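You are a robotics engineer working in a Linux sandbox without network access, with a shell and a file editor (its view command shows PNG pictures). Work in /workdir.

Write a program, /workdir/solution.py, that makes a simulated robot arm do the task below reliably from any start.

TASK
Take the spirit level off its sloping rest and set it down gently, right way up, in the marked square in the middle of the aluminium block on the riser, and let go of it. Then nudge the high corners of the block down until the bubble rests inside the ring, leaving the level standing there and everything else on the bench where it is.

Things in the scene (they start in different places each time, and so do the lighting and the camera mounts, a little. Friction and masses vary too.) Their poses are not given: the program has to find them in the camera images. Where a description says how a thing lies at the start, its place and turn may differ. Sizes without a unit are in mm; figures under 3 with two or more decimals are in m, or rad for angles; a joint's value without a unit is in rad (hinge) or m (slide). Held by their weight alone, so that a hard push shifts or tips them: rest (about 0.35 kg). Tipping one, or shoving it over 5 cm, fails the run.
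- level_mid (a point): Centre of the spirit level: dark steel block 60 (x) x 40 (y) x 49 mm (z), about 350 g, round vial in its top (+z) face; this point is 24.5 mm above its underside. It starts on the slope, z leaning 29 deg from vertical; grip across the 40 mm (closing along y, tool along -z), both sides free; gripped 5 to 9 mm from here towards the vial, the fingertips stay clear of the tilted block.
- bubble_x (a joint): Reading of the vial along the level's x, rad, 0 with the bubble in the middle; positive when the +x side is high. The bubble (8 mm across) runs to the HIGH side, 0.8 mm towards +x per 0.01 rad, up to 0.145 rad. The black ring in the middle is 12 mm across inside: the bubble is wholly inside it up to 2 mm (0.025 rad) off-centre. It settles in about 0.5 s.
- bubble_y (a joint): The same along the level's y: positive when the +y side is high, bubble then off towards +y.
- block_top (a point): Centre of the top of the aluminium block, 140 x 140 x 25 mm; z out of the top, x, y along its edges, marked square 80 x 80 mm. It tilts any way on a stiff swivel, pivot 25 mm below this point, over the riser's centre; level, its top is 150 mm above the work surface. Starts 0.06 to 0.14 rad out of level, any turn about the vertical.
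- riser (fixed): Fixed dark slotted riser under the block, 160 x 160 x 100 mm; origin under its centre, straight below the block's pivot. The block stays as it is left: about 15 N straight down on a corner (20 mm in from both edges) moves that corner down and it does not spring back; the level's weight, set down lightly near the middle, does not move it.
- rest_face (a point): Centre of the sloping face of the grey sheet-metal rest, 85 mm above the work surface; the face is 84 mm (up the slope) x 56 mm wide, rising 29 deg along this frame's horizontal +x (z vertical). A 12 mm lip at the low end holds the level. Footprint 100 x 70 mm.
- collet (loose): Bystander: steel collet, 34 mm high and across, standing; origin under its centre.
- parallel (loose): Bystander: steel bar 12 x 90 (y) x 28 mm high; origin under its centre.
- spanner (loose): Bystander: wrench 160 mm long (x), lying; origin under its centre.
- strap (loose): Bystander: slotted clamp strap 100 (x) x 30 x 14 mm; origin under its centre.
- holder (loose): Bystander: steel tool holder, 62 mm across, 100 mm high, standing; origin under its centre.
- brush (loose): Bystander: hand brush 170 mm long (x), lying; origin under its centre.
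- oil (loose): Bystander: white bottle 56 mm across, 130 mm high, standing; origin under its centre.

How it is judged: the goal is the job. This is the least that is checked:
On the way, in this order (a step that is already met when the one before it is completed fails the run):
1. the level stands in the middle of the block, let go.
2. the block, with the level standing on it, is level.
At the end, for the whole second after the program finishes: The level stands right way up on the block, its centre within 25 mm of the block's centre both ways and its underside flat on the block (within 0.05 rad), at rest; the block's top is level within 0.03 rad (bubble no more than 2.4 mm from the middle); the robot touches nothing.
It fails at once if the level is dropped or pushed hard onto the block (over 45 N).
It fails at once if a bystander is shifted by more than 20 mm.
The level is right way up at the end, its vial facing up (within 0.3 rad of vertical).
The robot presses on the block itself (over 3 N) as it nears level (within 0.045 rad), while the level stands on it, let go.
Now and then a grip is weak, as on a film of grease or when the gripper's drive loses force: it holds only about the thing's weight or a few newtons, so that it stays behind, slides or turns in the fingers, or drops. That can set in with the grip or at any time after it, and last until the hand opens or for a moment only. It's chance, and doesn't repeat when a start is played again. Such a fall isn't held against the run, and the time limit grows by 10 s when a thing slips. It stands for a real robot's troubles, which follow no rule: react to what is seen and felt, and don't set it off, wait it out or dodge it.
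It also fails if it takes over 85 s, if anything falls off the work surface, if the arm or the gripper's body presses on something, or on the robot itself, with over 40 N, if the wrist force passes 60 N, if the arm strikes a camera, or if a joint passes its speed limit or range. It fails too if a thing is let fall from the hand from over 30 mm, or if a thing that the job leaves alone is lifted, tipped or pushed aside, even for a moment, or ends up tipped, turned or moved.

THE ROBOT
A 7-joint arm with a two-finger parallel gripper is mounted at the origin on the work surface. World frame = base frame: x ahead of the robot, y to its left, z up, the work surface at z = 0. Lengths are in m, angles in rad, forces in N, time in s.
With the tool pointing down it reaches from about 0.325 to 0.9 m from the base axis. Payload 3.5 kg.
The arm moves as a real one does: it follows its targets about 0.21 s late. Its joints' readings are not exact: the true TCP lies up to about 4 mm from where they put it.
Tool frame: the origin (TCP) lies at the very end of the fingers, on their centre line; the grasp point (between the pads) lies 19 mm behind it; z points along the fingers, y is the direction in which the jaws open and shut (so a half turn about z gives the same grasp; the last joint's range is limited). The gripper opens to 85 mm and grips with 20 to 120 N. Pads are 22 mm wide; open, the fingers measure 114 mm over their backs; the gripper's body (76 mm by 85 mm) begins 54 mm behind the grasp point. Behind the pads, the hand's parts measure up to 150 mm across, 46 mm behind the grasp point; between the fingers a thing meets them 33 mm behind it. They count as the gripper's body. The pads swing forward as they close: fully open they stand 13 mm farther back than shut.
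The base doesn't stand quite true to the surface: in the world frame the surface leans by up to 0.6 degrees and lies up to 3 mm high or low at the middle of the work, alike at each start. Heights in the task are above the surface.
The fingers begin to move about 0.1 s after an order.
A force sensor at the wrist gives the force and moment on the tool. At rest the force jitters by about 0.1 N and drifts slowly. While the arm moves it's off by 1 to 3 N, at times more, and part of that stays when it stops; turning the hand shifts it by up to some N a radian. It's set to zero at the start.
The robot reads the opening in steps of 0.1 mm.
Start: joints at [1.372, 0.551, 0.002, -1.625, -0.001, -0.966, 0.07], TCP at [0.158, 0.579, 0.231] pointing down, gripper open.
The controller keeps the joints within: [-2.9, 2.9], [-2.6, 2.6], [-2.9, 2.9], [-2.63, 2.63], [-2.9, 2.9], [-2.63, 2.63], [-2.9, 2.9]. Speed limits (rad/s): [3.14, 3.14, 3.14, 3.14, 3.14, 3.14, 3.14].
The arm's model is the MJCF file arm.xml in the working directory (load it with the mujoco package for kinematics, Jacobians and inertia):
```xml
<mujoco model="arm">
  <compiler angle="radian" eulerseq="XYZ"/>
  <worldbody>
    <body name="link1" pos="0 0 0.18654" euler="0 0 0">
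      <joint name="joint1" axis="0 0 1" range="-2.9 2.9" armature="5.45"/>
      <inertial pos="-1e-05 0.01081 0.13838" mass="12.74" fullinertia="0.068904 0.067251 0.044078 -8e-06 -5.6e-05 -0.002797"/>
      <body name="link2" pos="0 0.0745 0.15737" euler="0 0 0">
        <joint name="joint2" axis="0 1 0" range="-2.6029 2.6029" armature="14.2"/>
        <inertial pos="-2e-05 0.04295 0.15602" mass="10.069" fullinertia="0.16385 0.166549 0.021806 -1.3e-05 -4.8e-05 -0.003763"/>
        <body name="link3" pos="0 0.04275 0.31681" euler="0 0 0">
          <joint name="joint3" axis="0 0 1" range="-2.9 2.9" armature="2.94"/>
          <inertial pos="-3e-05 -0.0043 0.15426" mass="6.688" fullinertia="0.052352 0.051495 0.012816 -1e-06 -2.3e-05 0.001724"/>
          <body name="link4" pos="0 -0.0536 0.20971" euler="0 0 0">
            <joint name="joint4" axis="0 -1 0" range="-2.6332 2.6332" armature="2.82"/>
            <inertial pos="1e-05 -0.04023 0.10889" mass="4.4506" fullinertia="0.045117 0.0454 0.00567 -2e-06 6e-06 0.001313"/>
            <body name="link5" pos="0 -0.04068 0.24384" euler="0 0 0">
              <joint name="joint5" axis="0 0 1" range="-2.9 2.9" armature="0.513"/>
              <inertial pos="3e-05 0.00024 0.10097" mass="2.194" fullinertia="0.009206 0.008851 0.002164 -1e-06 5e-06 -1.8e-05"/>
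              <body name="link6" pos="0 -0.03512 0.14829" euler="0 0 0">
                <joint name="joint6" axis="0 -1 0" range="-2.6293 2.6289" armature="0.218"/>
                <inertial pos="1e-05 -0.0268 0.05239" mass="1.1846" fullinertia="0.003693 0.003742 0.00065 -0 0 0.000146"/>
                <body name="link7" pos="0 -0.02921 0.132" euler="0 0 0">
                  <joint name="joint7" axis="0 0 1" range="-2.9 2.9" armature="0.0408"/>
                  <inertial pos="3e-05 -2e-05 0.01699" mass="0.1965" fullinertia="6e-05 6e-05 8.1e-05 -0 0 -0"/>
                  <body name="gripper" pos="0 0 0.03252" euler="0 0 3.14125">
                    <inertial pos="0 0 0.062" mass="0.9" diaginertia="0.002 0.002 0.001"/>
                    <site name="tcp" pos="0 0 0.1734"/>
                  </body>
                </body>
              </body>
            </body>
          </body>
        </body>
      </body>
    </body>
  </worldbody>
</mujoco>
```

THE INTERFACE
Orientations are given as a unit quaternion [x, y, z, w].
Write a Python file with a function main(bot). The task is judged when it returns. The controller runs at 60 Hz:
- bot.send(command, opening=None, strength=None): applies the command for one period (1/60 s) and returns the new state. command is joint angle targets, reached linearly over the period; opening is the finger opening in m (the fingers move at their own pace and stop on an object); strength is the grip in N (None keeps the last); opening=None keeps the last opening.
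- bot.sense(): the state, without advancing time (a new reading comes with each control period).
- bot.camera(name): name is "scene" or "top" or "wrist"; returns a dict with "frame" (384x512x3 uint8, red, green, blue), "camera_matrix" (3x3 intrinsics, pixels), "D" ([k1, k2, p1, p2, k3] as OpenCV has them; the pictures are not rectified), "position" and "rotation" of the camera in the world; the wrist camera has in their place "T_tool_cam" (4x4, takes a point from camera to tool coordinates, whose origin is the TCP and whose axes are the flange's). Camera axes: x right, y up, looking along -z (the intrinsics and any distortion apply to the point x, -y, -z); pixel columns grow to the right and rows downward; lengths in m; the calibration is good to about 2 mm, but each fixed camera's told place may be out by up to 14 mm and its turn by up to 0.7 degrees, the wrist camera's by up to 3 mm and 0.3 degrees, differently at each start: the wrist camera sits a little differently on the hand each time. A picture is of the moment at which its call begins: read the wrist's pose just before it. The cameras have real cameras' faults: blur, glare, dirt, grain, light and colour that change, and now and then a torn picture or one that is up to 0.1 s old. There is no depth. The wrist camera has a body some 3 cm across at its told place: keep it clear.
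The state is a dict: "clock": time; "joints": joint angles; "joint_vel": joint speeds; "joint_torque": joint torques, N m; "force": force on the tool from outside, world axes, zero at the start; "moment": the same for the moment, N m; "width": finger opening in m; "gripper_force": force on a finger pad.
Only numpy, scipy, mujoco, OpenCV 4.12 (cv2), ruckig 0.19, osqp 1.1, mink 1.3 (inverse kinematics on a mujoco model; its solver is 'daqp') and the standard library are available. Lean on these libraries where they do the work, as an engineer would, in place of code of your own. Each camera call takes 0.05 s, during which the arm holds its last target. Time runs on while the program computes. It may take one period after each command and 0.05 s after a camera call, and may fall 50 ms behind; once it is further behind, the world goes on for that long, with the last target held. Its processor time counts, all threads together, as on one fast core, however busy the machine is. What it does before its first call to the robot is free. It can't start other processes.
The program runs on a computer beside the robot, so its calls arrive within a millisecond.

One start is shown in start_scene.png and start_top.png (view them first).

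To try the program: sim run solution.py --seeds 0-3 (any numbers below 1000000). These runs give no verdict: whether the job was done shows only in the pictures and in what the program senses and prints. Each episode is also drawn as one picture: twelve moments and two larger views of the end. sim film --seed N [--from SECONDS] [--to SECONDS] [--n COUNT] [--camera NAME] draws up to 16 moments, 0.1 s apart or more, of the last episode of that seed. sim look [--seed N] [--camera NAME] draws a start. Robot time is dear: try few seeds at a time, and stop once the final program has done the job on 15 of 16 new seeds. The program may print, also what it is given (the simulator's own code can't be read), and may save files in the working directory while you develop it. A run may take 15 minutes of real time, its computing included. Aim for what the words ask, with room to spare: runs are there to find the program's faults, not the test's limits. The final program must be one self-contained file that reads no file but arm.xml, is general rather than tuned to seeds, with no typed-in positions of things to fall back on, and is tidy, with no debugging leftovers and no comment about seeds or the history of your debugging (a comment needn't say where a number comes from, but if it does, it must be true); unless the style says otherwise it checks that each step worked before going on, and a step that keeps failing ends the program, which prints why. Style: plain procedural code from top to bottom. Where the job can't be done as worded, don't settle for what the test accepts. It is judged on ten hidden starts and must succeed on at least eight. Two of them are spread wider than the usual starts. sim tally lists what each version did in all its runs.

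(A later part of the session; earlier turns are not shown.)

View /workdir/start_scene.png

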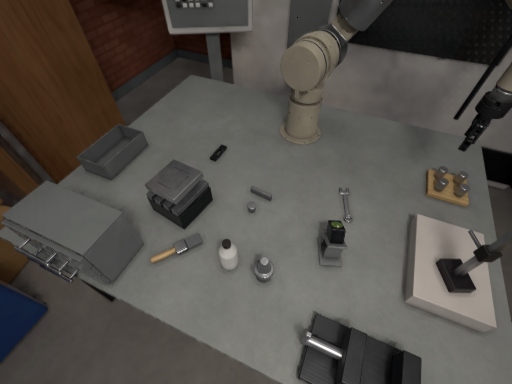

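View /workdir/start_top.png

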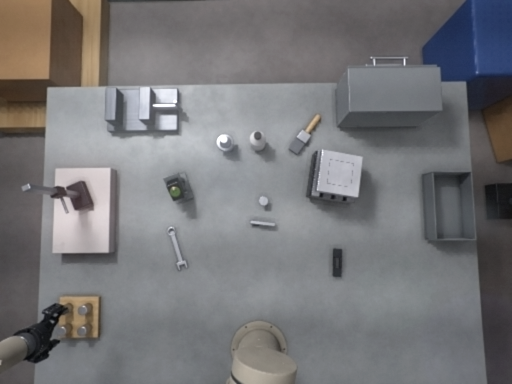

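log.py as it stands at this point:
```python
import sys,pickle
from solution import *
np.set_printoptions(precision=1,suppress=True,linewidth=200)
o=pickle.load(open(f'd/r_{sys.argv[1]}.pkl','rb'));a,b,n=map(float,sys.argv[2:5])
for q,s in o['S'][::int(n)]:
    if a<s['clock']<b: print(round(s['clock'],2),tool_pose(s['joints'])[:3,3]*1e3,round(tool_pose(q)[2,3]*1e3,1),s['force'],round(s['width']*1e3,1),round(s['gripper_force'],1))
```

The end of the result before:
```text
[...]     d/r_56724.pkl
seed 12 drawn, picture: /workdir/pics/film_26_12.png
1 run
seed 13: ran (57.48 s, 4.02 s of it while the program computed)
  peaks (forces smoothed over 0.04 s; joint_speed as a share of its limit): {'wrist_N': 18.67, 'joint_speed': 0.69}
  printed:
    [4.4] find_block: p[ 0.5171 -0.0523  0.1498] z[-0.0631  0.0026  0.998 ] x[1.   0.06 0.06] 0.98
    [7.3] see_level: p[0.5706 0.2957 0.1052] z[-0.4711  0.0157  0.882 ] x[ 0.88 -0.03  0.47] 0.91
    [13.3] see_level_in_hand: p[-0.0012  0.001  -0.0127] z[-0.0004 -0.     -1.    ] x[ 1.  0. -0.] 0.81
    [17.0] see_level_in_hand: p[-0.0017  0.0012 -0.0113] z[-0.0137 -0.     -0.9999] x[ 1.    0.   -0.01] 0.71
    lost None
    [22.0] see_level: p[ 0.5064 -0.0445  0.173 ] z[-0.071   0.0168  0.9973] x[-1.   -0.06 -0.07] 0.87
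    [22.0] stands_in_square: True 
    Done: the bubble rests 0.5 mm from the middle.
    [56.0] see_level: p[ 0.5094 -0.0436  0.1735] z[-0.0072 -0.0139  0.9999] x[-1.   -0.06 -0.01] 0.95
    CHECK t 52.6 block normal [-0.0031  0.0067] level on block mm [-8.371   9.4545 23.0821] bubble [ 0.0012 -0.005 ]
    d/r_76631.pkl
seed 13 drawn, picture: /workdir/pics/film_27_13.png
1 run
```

```bash
cd /workdir; python log.py 56724 12.8 15 7; sed -n '/moving the level/,$p' solution.py; awk 'length>110' solution.py; sim run solution.py --seeds 1000-1007
```

```text
12.93 [563.3 272.   95.2] 94.7 [-2.4  1.8  5. ] 39.3 72.3
13.05 [563.2 272.   95.2] 95.3 [-1.   1.   4.6] 39.3 72.3
13.17 [563.3 272.1  95.2] 97.8 [-0.3  0.9  3.4] 39.3 72.3
13.28 [562.4 271.5  95.2] 101.9 [ 0.8  1.2 -2.4] 39.5 45.8
13.4 [561.5 270.3  97.6] 106.0 [ 0.1  0.5 -3.9] 39.5 43.5
13.52 [562.  271.5 102.1] 108.8 [-0.5  0.1 -3.2] 39.5 37.2
13.63 [562.5 271.9 106.3] 109.7 [-0.4  0.3 -2.4] 39.5 32.7
13.75 [562.6 271.9 108.5] 109.7 [ 0.2  0.5 -3.2] 39.3 45.0
13.87 [562.6 271.9 109.1] 109.7 [-0.1  0.7 -3.1] 39.3 45.3
13.98 [562.6 271.7 109.2] 109.7 [-0.1  0.6 -3.2] 39.3 45.3
14.36 [562.7 271.7 109.5] 109.3 [-0.5  0.6 -3.4] 39.3 45.3
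14.47 [562.6 271.7 109.5] 107.9 [-0.5  0.6 -3.6] 39.3 45.3
14.59 [562.9 271.7 109.5] 106.5 [-1.6  0.1 -0.1] 39.3 45.6
14.71 [563.6 271.9 109.1] 109.4 [-1.6 -0.3  4.8] 39.3 46.6
# ---------------------------------------------------------------- moving the level

def seat_for(block, grip):
    """Tool pose that stands the held level square in the middle of the block, the hand facing out."""
    seats = [block @ pose(turn(z=k * np.pi / 2), LEVEL_HALF * UP) @ np.linalg.inv(grip) for k in range(4)]
    seats.sort(key=lambda tool: abs(lean_and_spin(tool)[1]))
    return next((tool for tool in seats if reachable(overhead(tool), tool)), seats[0])


def hand_hits(tool, opening, boxes):
    """Whether the hand's outline enters one of the boxes, each a pose and its half sizes."""
    finger = opening / 2 + 0.015
    sections = np.array([[0.011, finger, 0], [0.016, finger + 0.005, -0.035], [0.02, 0.072, -0.065],
                         [0.038, 0.05, -0.08], [0.04, 0.045, -0.17]])
    sections = np.linspace(sections[:-1], sections[1:], 4).reshape(-1, 3)
    outline = np.vstack([sections * [x, y, 1] for x in (-1, 0, 1) for y in (-1, 1)])
    return any((np.abs(apply(np.linalg.inv(T) @ tool, outline)) < half).all(1).any() for T, half in boxes)


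def choose_grasp(level, obstacles):
    """Tool pose and width for gripping the level: across its narrow side and square on, if it can."""
    options = []
    for quarter in range(4):
        width = 2 * LEVEL_HALF[1 - quarter % 2]
        for pitch in np.radians([0, -15, 15, -30, 30, -45, 45]):
            R = pointing_down(quarter * np.pi / 2) @ turn(y=pitch)
            tool = level @ pose(R, R[:, 2] * (PAD_DEPTH - 0.007 - 0.005 * abs(pitch)))
            cramped = hand_hits(tool, width + FINGER_ROOM, obstacles)
            if abs(tool[2, 1]) > 0.45 or tool[2, 2] > -0.62 or (cramped and level[2, 3] < FALLEN_BELOW):
                continue
            lean, spin = lean_and_spin(tool)
            cost = 2 * abs(pitch) + 0.3 * abs(spin) + 0.5 * np.linalg.norm(lean) + quarter % 2 + 10 * cramped
            options.append((cost, tool, width))
    for _, tool, width in sorted(options, key=lambda option: option[0]):
        if reachable(overhead(tool_pose(COMMAND)), overhead(tool), tool):
            return tool, width
    raise RuntimeError("the level lies where the hand cannot grip it")


def let_go(bot, width):
    """Open the fingers and draw them up clear of the level."""
    if set_fingers(bot, width + FINGER_ROOM) < width + 0.01:
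        raise RuntimeError("the fingers do not open")
    move(bot, shifted(tool_pose(COMMAND), 0.05 * UP), speed=0.2)
    bot.send(COMMAND.copy(), 0.085)


def near(A, B):
    return np.linalg.norm((A - B)[:3, 3]) < 0.008 and np.linalg.norm(turn_between(A, B)) < 0.15


def pick_up(bot, level, grasp, width):
    """Grip the level and lift it a little. Returns its pose in the tool frame, or None to look again."""
    planned = np.linalg.inv(grasp) @ level
    bot.send(COMMAND.copy(), width + FINGER_ROOM, GRIP_FORCE)
    travel(bot, shifted(grasp, 0.055 * UP))
    for _ in range(3):
        if creep(bot, (grasp - tool_pose(COMMAND))[:3, 3], 0.04, 8, hold(bot, 0.4)):
            print("The fingers met something on the way down.")
            return None
        empty = hold(bot, 0.35)
        if abs(set_fingers(bot, 0.0) - width) > 0.006:
            print("The fingers did not close on the level's sides.")
            return None
        move(bot, shifted(grasp, 0.015 * UP), speed=0.06)
        loaded = hold(bot, 0.4)
        grip = see_level_in_hand(take_view(bot, "wrist"), planned)
        if grip is None and (empty - loaded)[2] > 2.5:  # not made out, but its weight is felt
            grip = planned
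        if grip is not None and near(grip, planned) and bot.sense()["gripper_force"] > GRIP_FORCE / 2:
            return grip

        print("The grip is weak or the level slipped: putting it back to grip again.")
        creep(bot, -0.014 * UP, 0.012, 5, loaded)
        hold(bot, 0.15)
        set_fingers(bot, width + FINGER_ROOM)
        view = take_view(bot, "wrist")
        seen = see_level_in_hand(view, np.linalg.inv(view["tool"]) @ level)
        if seen is None or not near(view["tool"] @ seen, level):
            return None
    return None


def carry(bot, block, grip, width):
    """Turn the level upright and bring it over the block. Returns where it was lost, if it was."""
    above, here = shifted(seat_for(block, grip), 0.055 * UP), tool_pose(COMMAND)
    upright = turn(*-lean_to((here @ grip)[:3, 2])) @ here[:3, :3]
    for waypoint in (shifted(here, 0.02 * UP), pose(upright, np.r_[here[:2, 3], above[2, 3]]), above):
        for state in move(bot, waypoint, speed=0.4):
            if state["width"] < width - 0.004:
                return tool_pose(state["joints"])[:3, 3]
    return None


def set_down(bot, block, grip, width):
    """See how the level now sits in the hand, and lower it until the block bears its weight."""
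    hold(bot, 0.4)
    seen = see_level_in_hand(take_view(bot, "wrist"), grip)
    if bot.sense()["width"] < width - 0.006:
        print("The level dropped out of the fingers over the block.")
        return
    seat = seat_for(block, grip if seen is None else seen)
    height = max((tool_pose(COMMAND) - seat)[2, 3], 0.015)
    move(bot, shifted(seat, height * UP), speed=0.1)
    touched = creep(bot, (0.007 - height) * UP, 0.018, 5, hold(bot, 0.3))
    if not touched and not creep(bot, -0.02 * UP, 0.004, 3.5, hold(bot, 0.3)):
        print("The block was not felt under the level.")
    hold(bot, 0.2)


def move_level(bot, level, block, obstacles):
    """One try at getting the level onto the block and letting go. Returns where to look for it."""
    grasp, width = choose_grasp(level, obstacles)
    grip = pick_up(bot, level, grasp, width)
    if grip is None:
        expected = level[:3, 3]
    elif (lost := carry(bot, block, grip, width)) is not None:
        print("The level dropped out of the fingers on the way.")
        over_block = np.linalg.norm(lost[:2] - block[:2, 3]) < 0.07
        expected = np.r_[lost[:2], 2 * LEVEL_HALF[2] + over_block * BLOCK_HEIGHT]
    else:
        set_down(bot, block, grip, width)
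        expected = apply(block, 2 * LEVEL_HALF * UP)
    let_go(bot, width)
    return expected


def stands_in_square(level, block):
    on_block = np.linalg.inv(block) @ level
    return on_block[2, 2] > np.cos(0.15) and np.abs(on_block[:3, 3] - LEVEL_HALF * UP).max() < 0.01


# ---------------------------------------------------------------- levelling the block
# A slope is the block's rise along its own x and y, as the bubble shows it.

def swivelled(block, slope):
    """The block's pose once it has swivelled about its pivot to the given slope."""
    flat = turn(*-lean_to(block[:3, 2])) @ block[:3, :3]
    R = flat @ turn(x=slope[1], y=-slope[0])
    return pose(R, block[:3, 3] + PIVOT_DEPTH * (R[:, 2] - block[:3, 2]))


def press_pose(block, spot):
    """Fingertips on a spot of the block's top, the hand turned so that the camera sees the vial."""
    point = apply(block, np.r_[spot, 0])
    spin = wrap(bearing(block[:3, 3] - point) - bearing(point) - 0.17) - 0.15
    return pose(pointing_down(bearing(point) + np.clip(spin, -MAX_SPIN, MAX_SPIN)), point)


def read_slope(bot, mount, level):
    """The bubble's reading from where the hand is, or failing that from further off."""
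    hold(bot, 0.7)
    slope = see_bubble(take_view(bot, "wrist"), level)
    for lean in ((0.25, 0), (-0.1, 0.25), (-0.1, -0.25)):
        if slope is None:
            slope = see_bubble(look_at(bot, mount, apply(level, VIAL_HEIGHT * UP), 0.2, lean), level)
    if slope is None:
        raise RuntimeError("the bubble cannot be seen")
    return slope


def press_corner(bot, block, stand, slope, spot, axis):
    """From just above a spot, press it down in shrinking steps until the slope along `axis` is gone."""
    zero = hold(bot, 0.45)
    if not creep(bot, -0.02 * UP, 0.006, 3, zero):
        raise RuntimeError("the block's corner was not felt")
    force = (hold(bot, 0.2) - zero)[2]
    for _ in range(6):
        excess = slope[axis] * np.sign(spot[axis])
        if excess < 0.003 or slope @ spot < 0:
            break
        take_up = max(11 - force, 0) / PRESS_STIFFNESS
        too_hard = creep(bot, -(0.9 * excess * LONG_LEVER + take_up) * UP, 0.006, 32, zero)
        force = (hold(bot, 0.65) - zero)[2]
        reading = see_bubble(take_view(bot, "wrist"), swivelled(block, slope * np.eye(2)[1 - axis]) @ stand)
        if too_hard or reading is None:
            break
        slope = reading + force * spot / SWIVEL_STIFFNESS


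def level_block(bot, mount, block, level):
    """Nudge the high corners down until the bubble is central; returns its last reading.

    The swivel slides about whichever of the block's axes the press has more leverage on, so
    pressing a little to one side of the corner's diagonal takes out one slope at a time.
    """
    vial = apply(np.linalg.inv(block) @ level, VIAL_HEIGHT * UP)
    stand = pose(np.eye(3), vial - VIAL_HEIGHT * UP)  # the level on the block, with the block's axes
    slope = read_slope(bot, mount, block @ stand)
    bot.send(COMMAND.copy(), 0.0)
    corner = np.zeros(2)
    for presses in range(MAX_PRESSES + 1):
        hurried = presses >= 5 or bot.sense()["clock"] > 72
        if np.linalg.norm(slope) < (LEVEL_ENOUGH if hurried else LEVEL_AIM):
            return slope
        if presses == MAX_PRESSES:
            break
        block, axis = swivelled(block, slope), np.abs(slope).argmax()
        high = np.where(slope + 0.006 * corner > 0, 1, -1)  # favours the corner the hand is at
        spot = high * np.where(np.arange(2) == axis, LONG_LEVER, SHORT_LEVER)
        hover = shifted(press_pose(block, spot), 0.007 * UP)
        if np.linalg.norm((tool_pose(COMMAND) - hover)[:3, 3]) < 0.04:
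            move(bot, hover)
        else:
            travel(bot, hover)
        corner = high
        press_corner(bot, block, stand, slope, spot, axis)
        move(bot, shifted(tool_pose(COMMAND), 0.009 * UP))
        slope = read_slope(bot, mount, swivelled(block, slope * np.eye(2)[1 - axis]) @ stand)
    raise RuntimeError("the bubble does not come to rest inside the ring")


# ---------------------------------------------------------------- the job

def do_job(bot):
    COMMAND[:] = bot.sense()["joints"]
    home = tool_pose(COMMAND)
    mount = bot.camera("wrist")["T_tool_cam"]
    first_views = [take_view(bot, name) for name in ("top", "scene")]

    block = find_block(bot, mount, first_views)
    level = find_level(bot, mount, spot_vial(first_views[0]), home, first_views)
    riser = pose(turn(z=bearing(block[:, 0])), block[:3, 3] * [1, 1, 0]), [0.083, 0.083, 0.145]
    uphill = turn(z=bearing(-level[:, 2]))
    rest = pose(uphill, level[:3, 3] * [1, 1, 0] + 0.018 * uphill[:, 0]), [0.053, 0.038, 0.07]

    for _ in range(4):
        expected = move_level(bot, level, block, [riser, rest])
        level = find_level(bot, mount, expected, home, first_views)
        if stands_in_square(level, block):
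            break
    else:
        raise RuntimeError("four tries did not get the level into the marked square")

    slope = level_block(bot, mount, block, level)
    move(bot, overhead(tool_pose(COMMAND)))
    hold(bot, 0.3)
    print(f"Done: the bubble rests {1000 * BUBBLE_TRAVEL * np.linalg.norm(slope):.1f} mm from the middle.")


def main(bot):
    try:
        do_job(bot)
    except RuntimeError as trouble:
        print(f"Stopped: {trouble}.")
seed 1000: ran (49.43 s, 2.09 s of it while the program computed)
  peaks (forces smoothed over 0.04 s; joint_speed as a share of its limit): {'wrist_N': 16.6, 'joint_speed': 0.7}
  printed:
    Done: the bubble rests 0.2 mm from the middle.
seed 1001: ran (45.16 s, 1.77 s of it while the program computed)
  peaks (forces smoothed over 0.04 s; joint_speed as a share of its limit): {'wrist_N': 20.13, 'joint_speed': 0.41}
  printed:
    Done: the bubble rests 0.4 mm from the middle.
seed 1002: ran (48.53 s, 1.96 s of it while the program computed)
  peaks (forces smoothed over 0.04 s; joint_speed as a share of its limit): {'wrist_N': 22.06, 'joint_speed': 0.67}
  printed:
    Done: the bubble rests 0.4 mm from the middle.
seed 1003: ran (45.61 s, 1.97 s of it while the program computed)
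  peaks (forces smoothed over 0.04 s; joint_speed as a share of its limit): {'wrist_N': 22.61, 'joint_speed': 0.47}
  printed:
    Done: the bubble rests 0.3 mm from the middle.
seed 1004: ran (38.13 s, 1.57 s of it while the program computed)
  peaks (forces smoothed over 0.04 s; joint_speed as a share of its limit): {'wrist_N': 14.8, 'joint_speed': 0.7}
  printed:
    Done: the bubble rests 0.5 mm from the middle.
seed 1005: ran (48.35 s, 2.05 s of it while the program computed)
  peaks (forces smoothed over 0.04 s; joint_speed as a share of its limit): {'wrist_N': 20.67, 'joint_speed': 0.7}
  printed:
    Done: the bubble rests 0.5 mm from the middle.
seed 1006: ran (40.77 s, 1.72 s of it while the program computed)
  peaks (forces smoothed over 0.04 s; joint_speed as a share of its limit): {'wrist_N': 13.97, 'joint_speed': 0.69}
  printed:
    Done: the bubble rests 0.4 mm from the middle.
seed 1007: ran (48.58 s, 2.01 s of it while the program computed)
  peaks (forces smoothed over 0.04 s; joint_speed as a share of its limit): {'wrist_N': 15.29, 'joint_speed': 0.7}
  printed:
    Done: the bubble rests 0.4 mm from the middle.
seed 1000 drawn, picture: /workdir/pics/film_35_1000.png
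seed 1001 drawn, picture: /workdir/pics/film_35_1001.png
seed 1002 drawn, picture: /workdir/pics/film_35_1002.png
seed 1003 drawn, picture: /workdir/pics/film_35_1003.png
seed 1004 drawn, picture: /workdir/pics/film_35_1004.png
seed 1005 drawn, picture: /workdir/pics/film_35_1005.png
seed 1006 drawn, picture: /workdir/pics/film_35_1006.png
seed 1007 drawn, picture: /workdir/pics/film_35_1007.png
8 run
```

```bash
cd /workdir; sim run solution.py --seeds 1008-1015 | grep -v drawn; sim tally | tail -6; python - <<'E'
import cv2,glob,numpy as np
I=[cv2.resize(cv2.imread(glob.glob(f'pics/film_*_{s}.png')[0])[675:],(660,248),interpolation=cv2.INTER_AREA) for s in range(1000,1016)]
I+=[I[0]*0]*2
cv2.imwrite('m.png',np.vstack([np.hstack(I[i:i+3]) for i in range(0,18,3)]))
E
```

View /workdir/m.png

```text
seed 1008: ran (51.63 s, 2.24 s of it while the program computed)
  peaks (forces smoothed over 0.04 s; joint_speed as a share of its limit): {'wrist_N': 17.32, 'joint_speed': 0.68}
  printed:
    Done: the bubble rests 0.7 mm from the middle.
seed 1009: ran (46.06 s, 2.08 s of it while the program computed)
  peaks (forces smoothed over 0.04 s; joint_speed as a share of its limit): {'wrist_N': 16.18, 'joint_speed': 0.69}
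  printed:
    Done: the bubble rests 0.1 mm from the middle.
seed 1010: ran (47.97 s, 2.18 s of it while the program computed)
  peaks (forces smoothed over 0.04 s; joint_speed as a share of its limit): {'wrist_N': 17.11, 'joint_speed': 0.69}
  printed:
    Done: the bubble rests 0.3 mm from the middle.
seed 1011: ran (51.16 s, 2.04 s of it while the program computed)
  peaks (forces smoothed over 0.04 s; joint_speed as a share of its limit): {'wrist_N': 16.44, 'joint_speed': 0.72}
  printed:
    Done: the bubble rests 0.3 mm from the middle.
seed 1012: ran (45.01 s, 1.84 s of it while the program computed)
  peaks (forces smoothed over 0.04 s; joint_speed as a share of its limit): {'wrist_N': 20.22, 'joint_speed': 0.46}
  printed:
    Done: the bubble rests 0.0 mm from the middle.
seed 1013: ran (49.18 s, 2.18 s of it while the program computed)
  peaks (forces smoothed over 0.04 s; joint_speed as a share of its limit): {'wrist_N': 18.96, 'joint_speed': 0.7}
  printed:
    Done: the bubble rests 0.2 mm from the middle.
seed 1014: ran (51.08 s, 2.02 s of it while the program computed)
  peaks (forces smoothed over 0.04 s; joint_speed as a share of its limit): {'wrist_N': 16.53, 'joint_speed': 0.69}
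  printed:
    Done: the bubble rests 0.6 mm from the middle.
seed 1015: ran (54.76 s, 2.21 s of it while the program computed)
  peaks (forces smoothed over 0.04 s; joint_speed as a share of its limit): {'wrist_N': 15.47, 'joint_speed': 0.72}
  printed:
    Done: the bubble rests 0.1 mm from the middle.
8 run
version 7, dev_drop.py: 3 runs, on seeds 3,5,7; peak wrist force 7 N, highest fall 151 mm, largest shift of a thing to be left alone 50 mm
version 8, dev_drop.py: 1 runs, on seeds 10; peak wrist force 16 N, highest fall 19 mm, largest shift of a thing to be left alone 0 mm
version 9, dev_drop.py: 1 runs, on seeds 12; peak wrist force 60 N, highest fall 23 mm, largest shift of a thing to be left alone 1 mm
version 10, dev_drop.py: 1 runs, on seeds 12; peak wrist force 21 N, highest fall 12 mm, largest shift of a thing to be left alone 2 mm
version 11, dev_drop.py: 1 runs, on seeds 13; peak wrist force 19 N, highest fall 34 mm, largest shift of a thing to be left alone 2 mm
version 12, solution.py as it stands: 16 runs, on seeds 1000-1015; peak wrist force 23 N, highest fall 0 mm, largest shift of a thing to be left alone 2 mm
```

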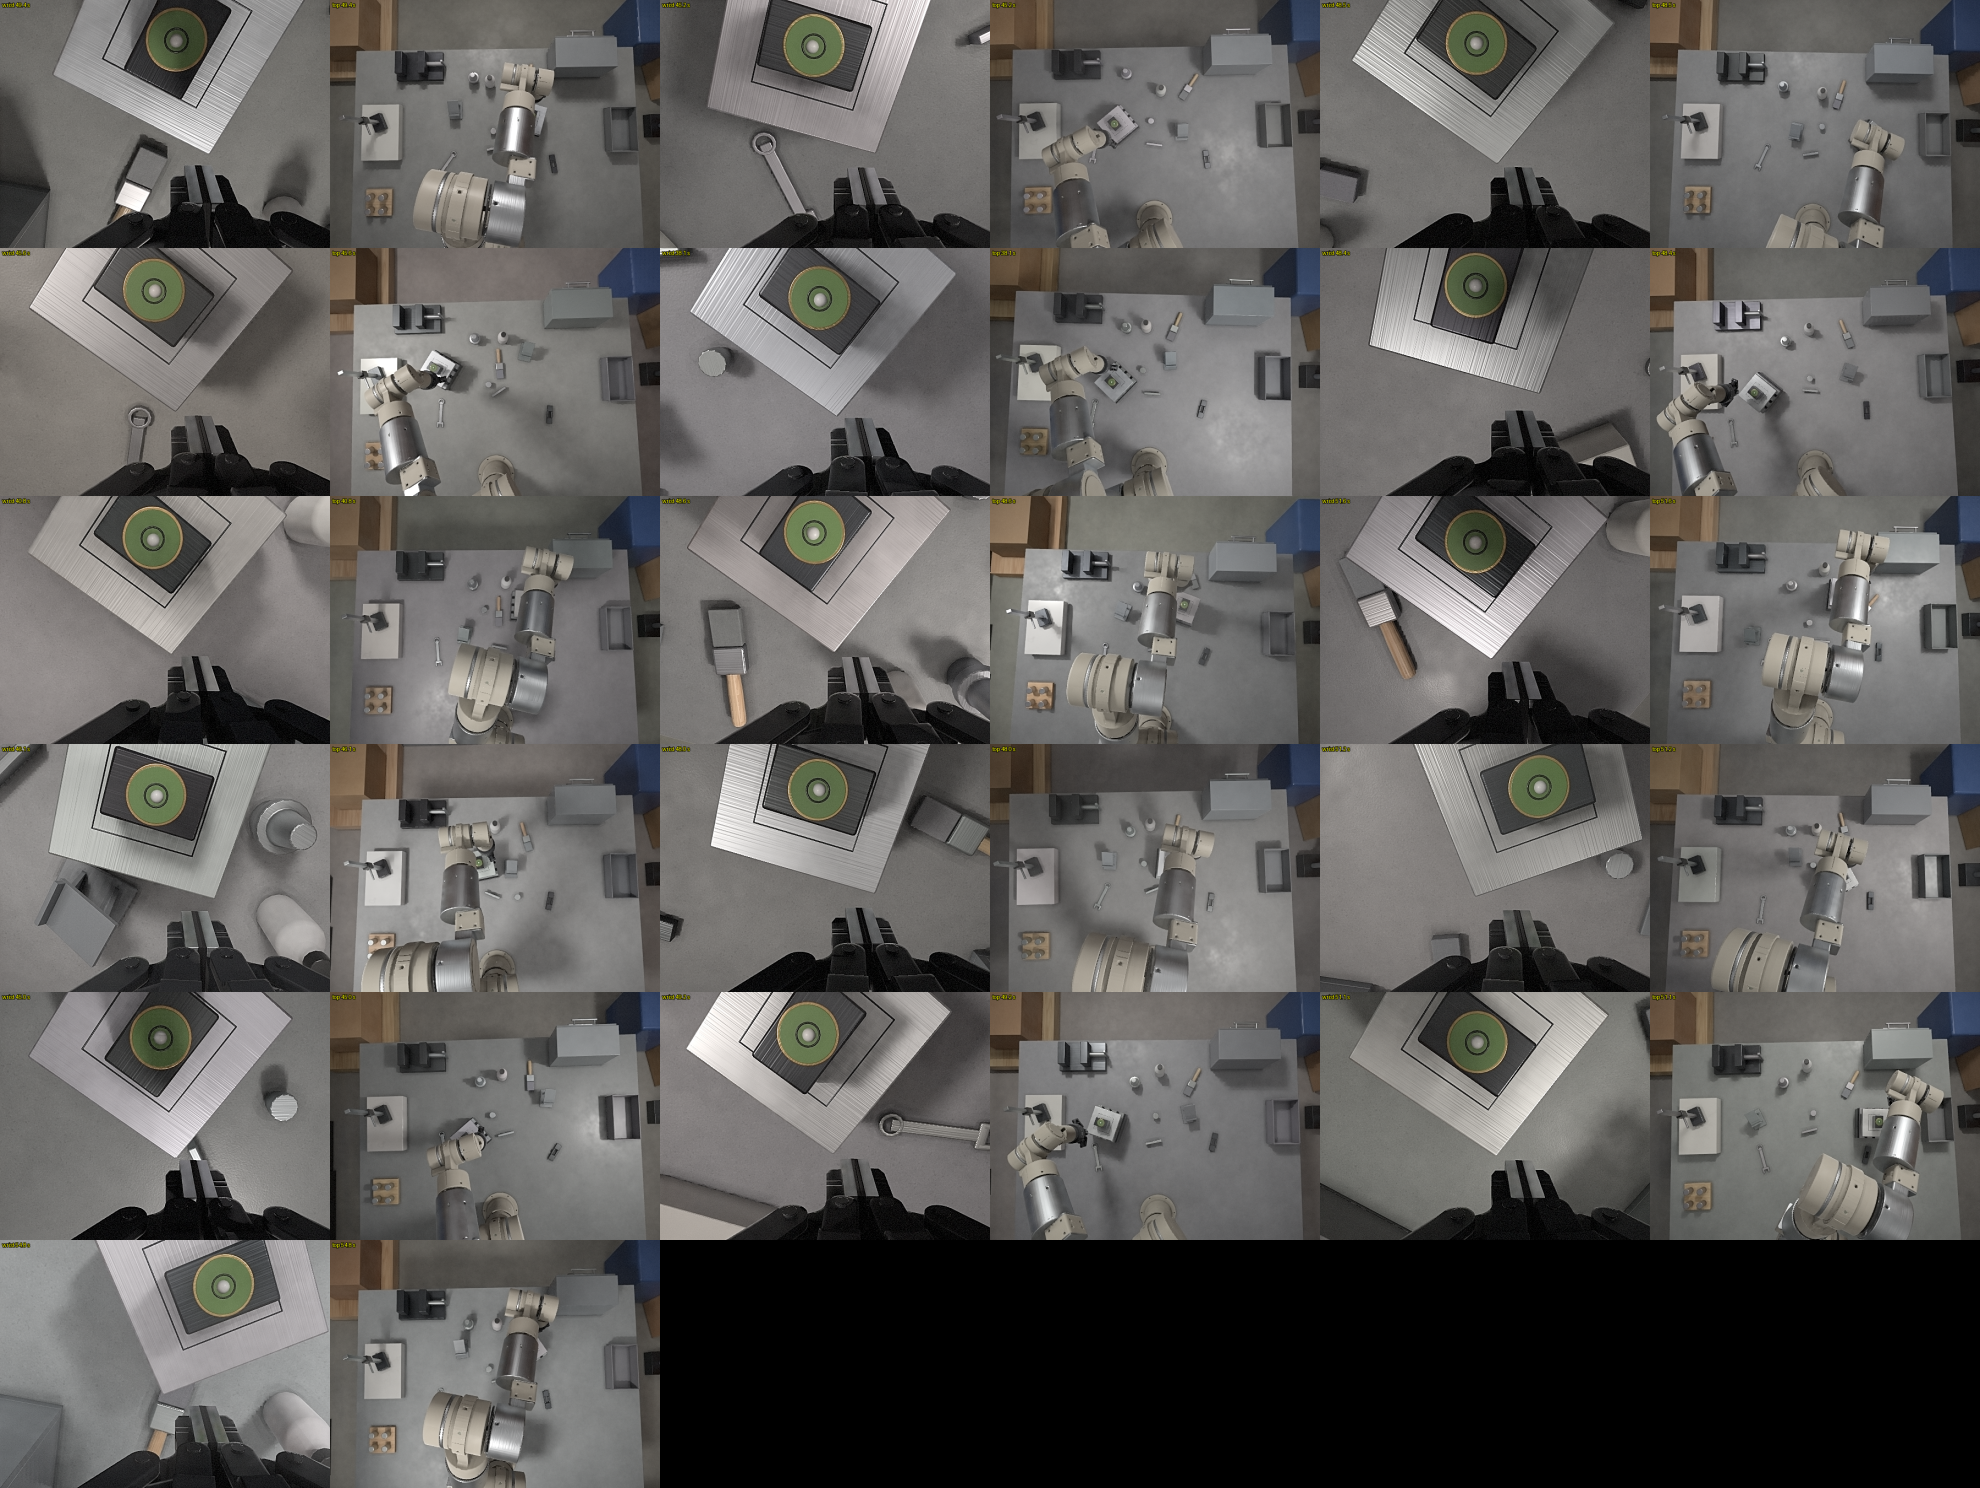

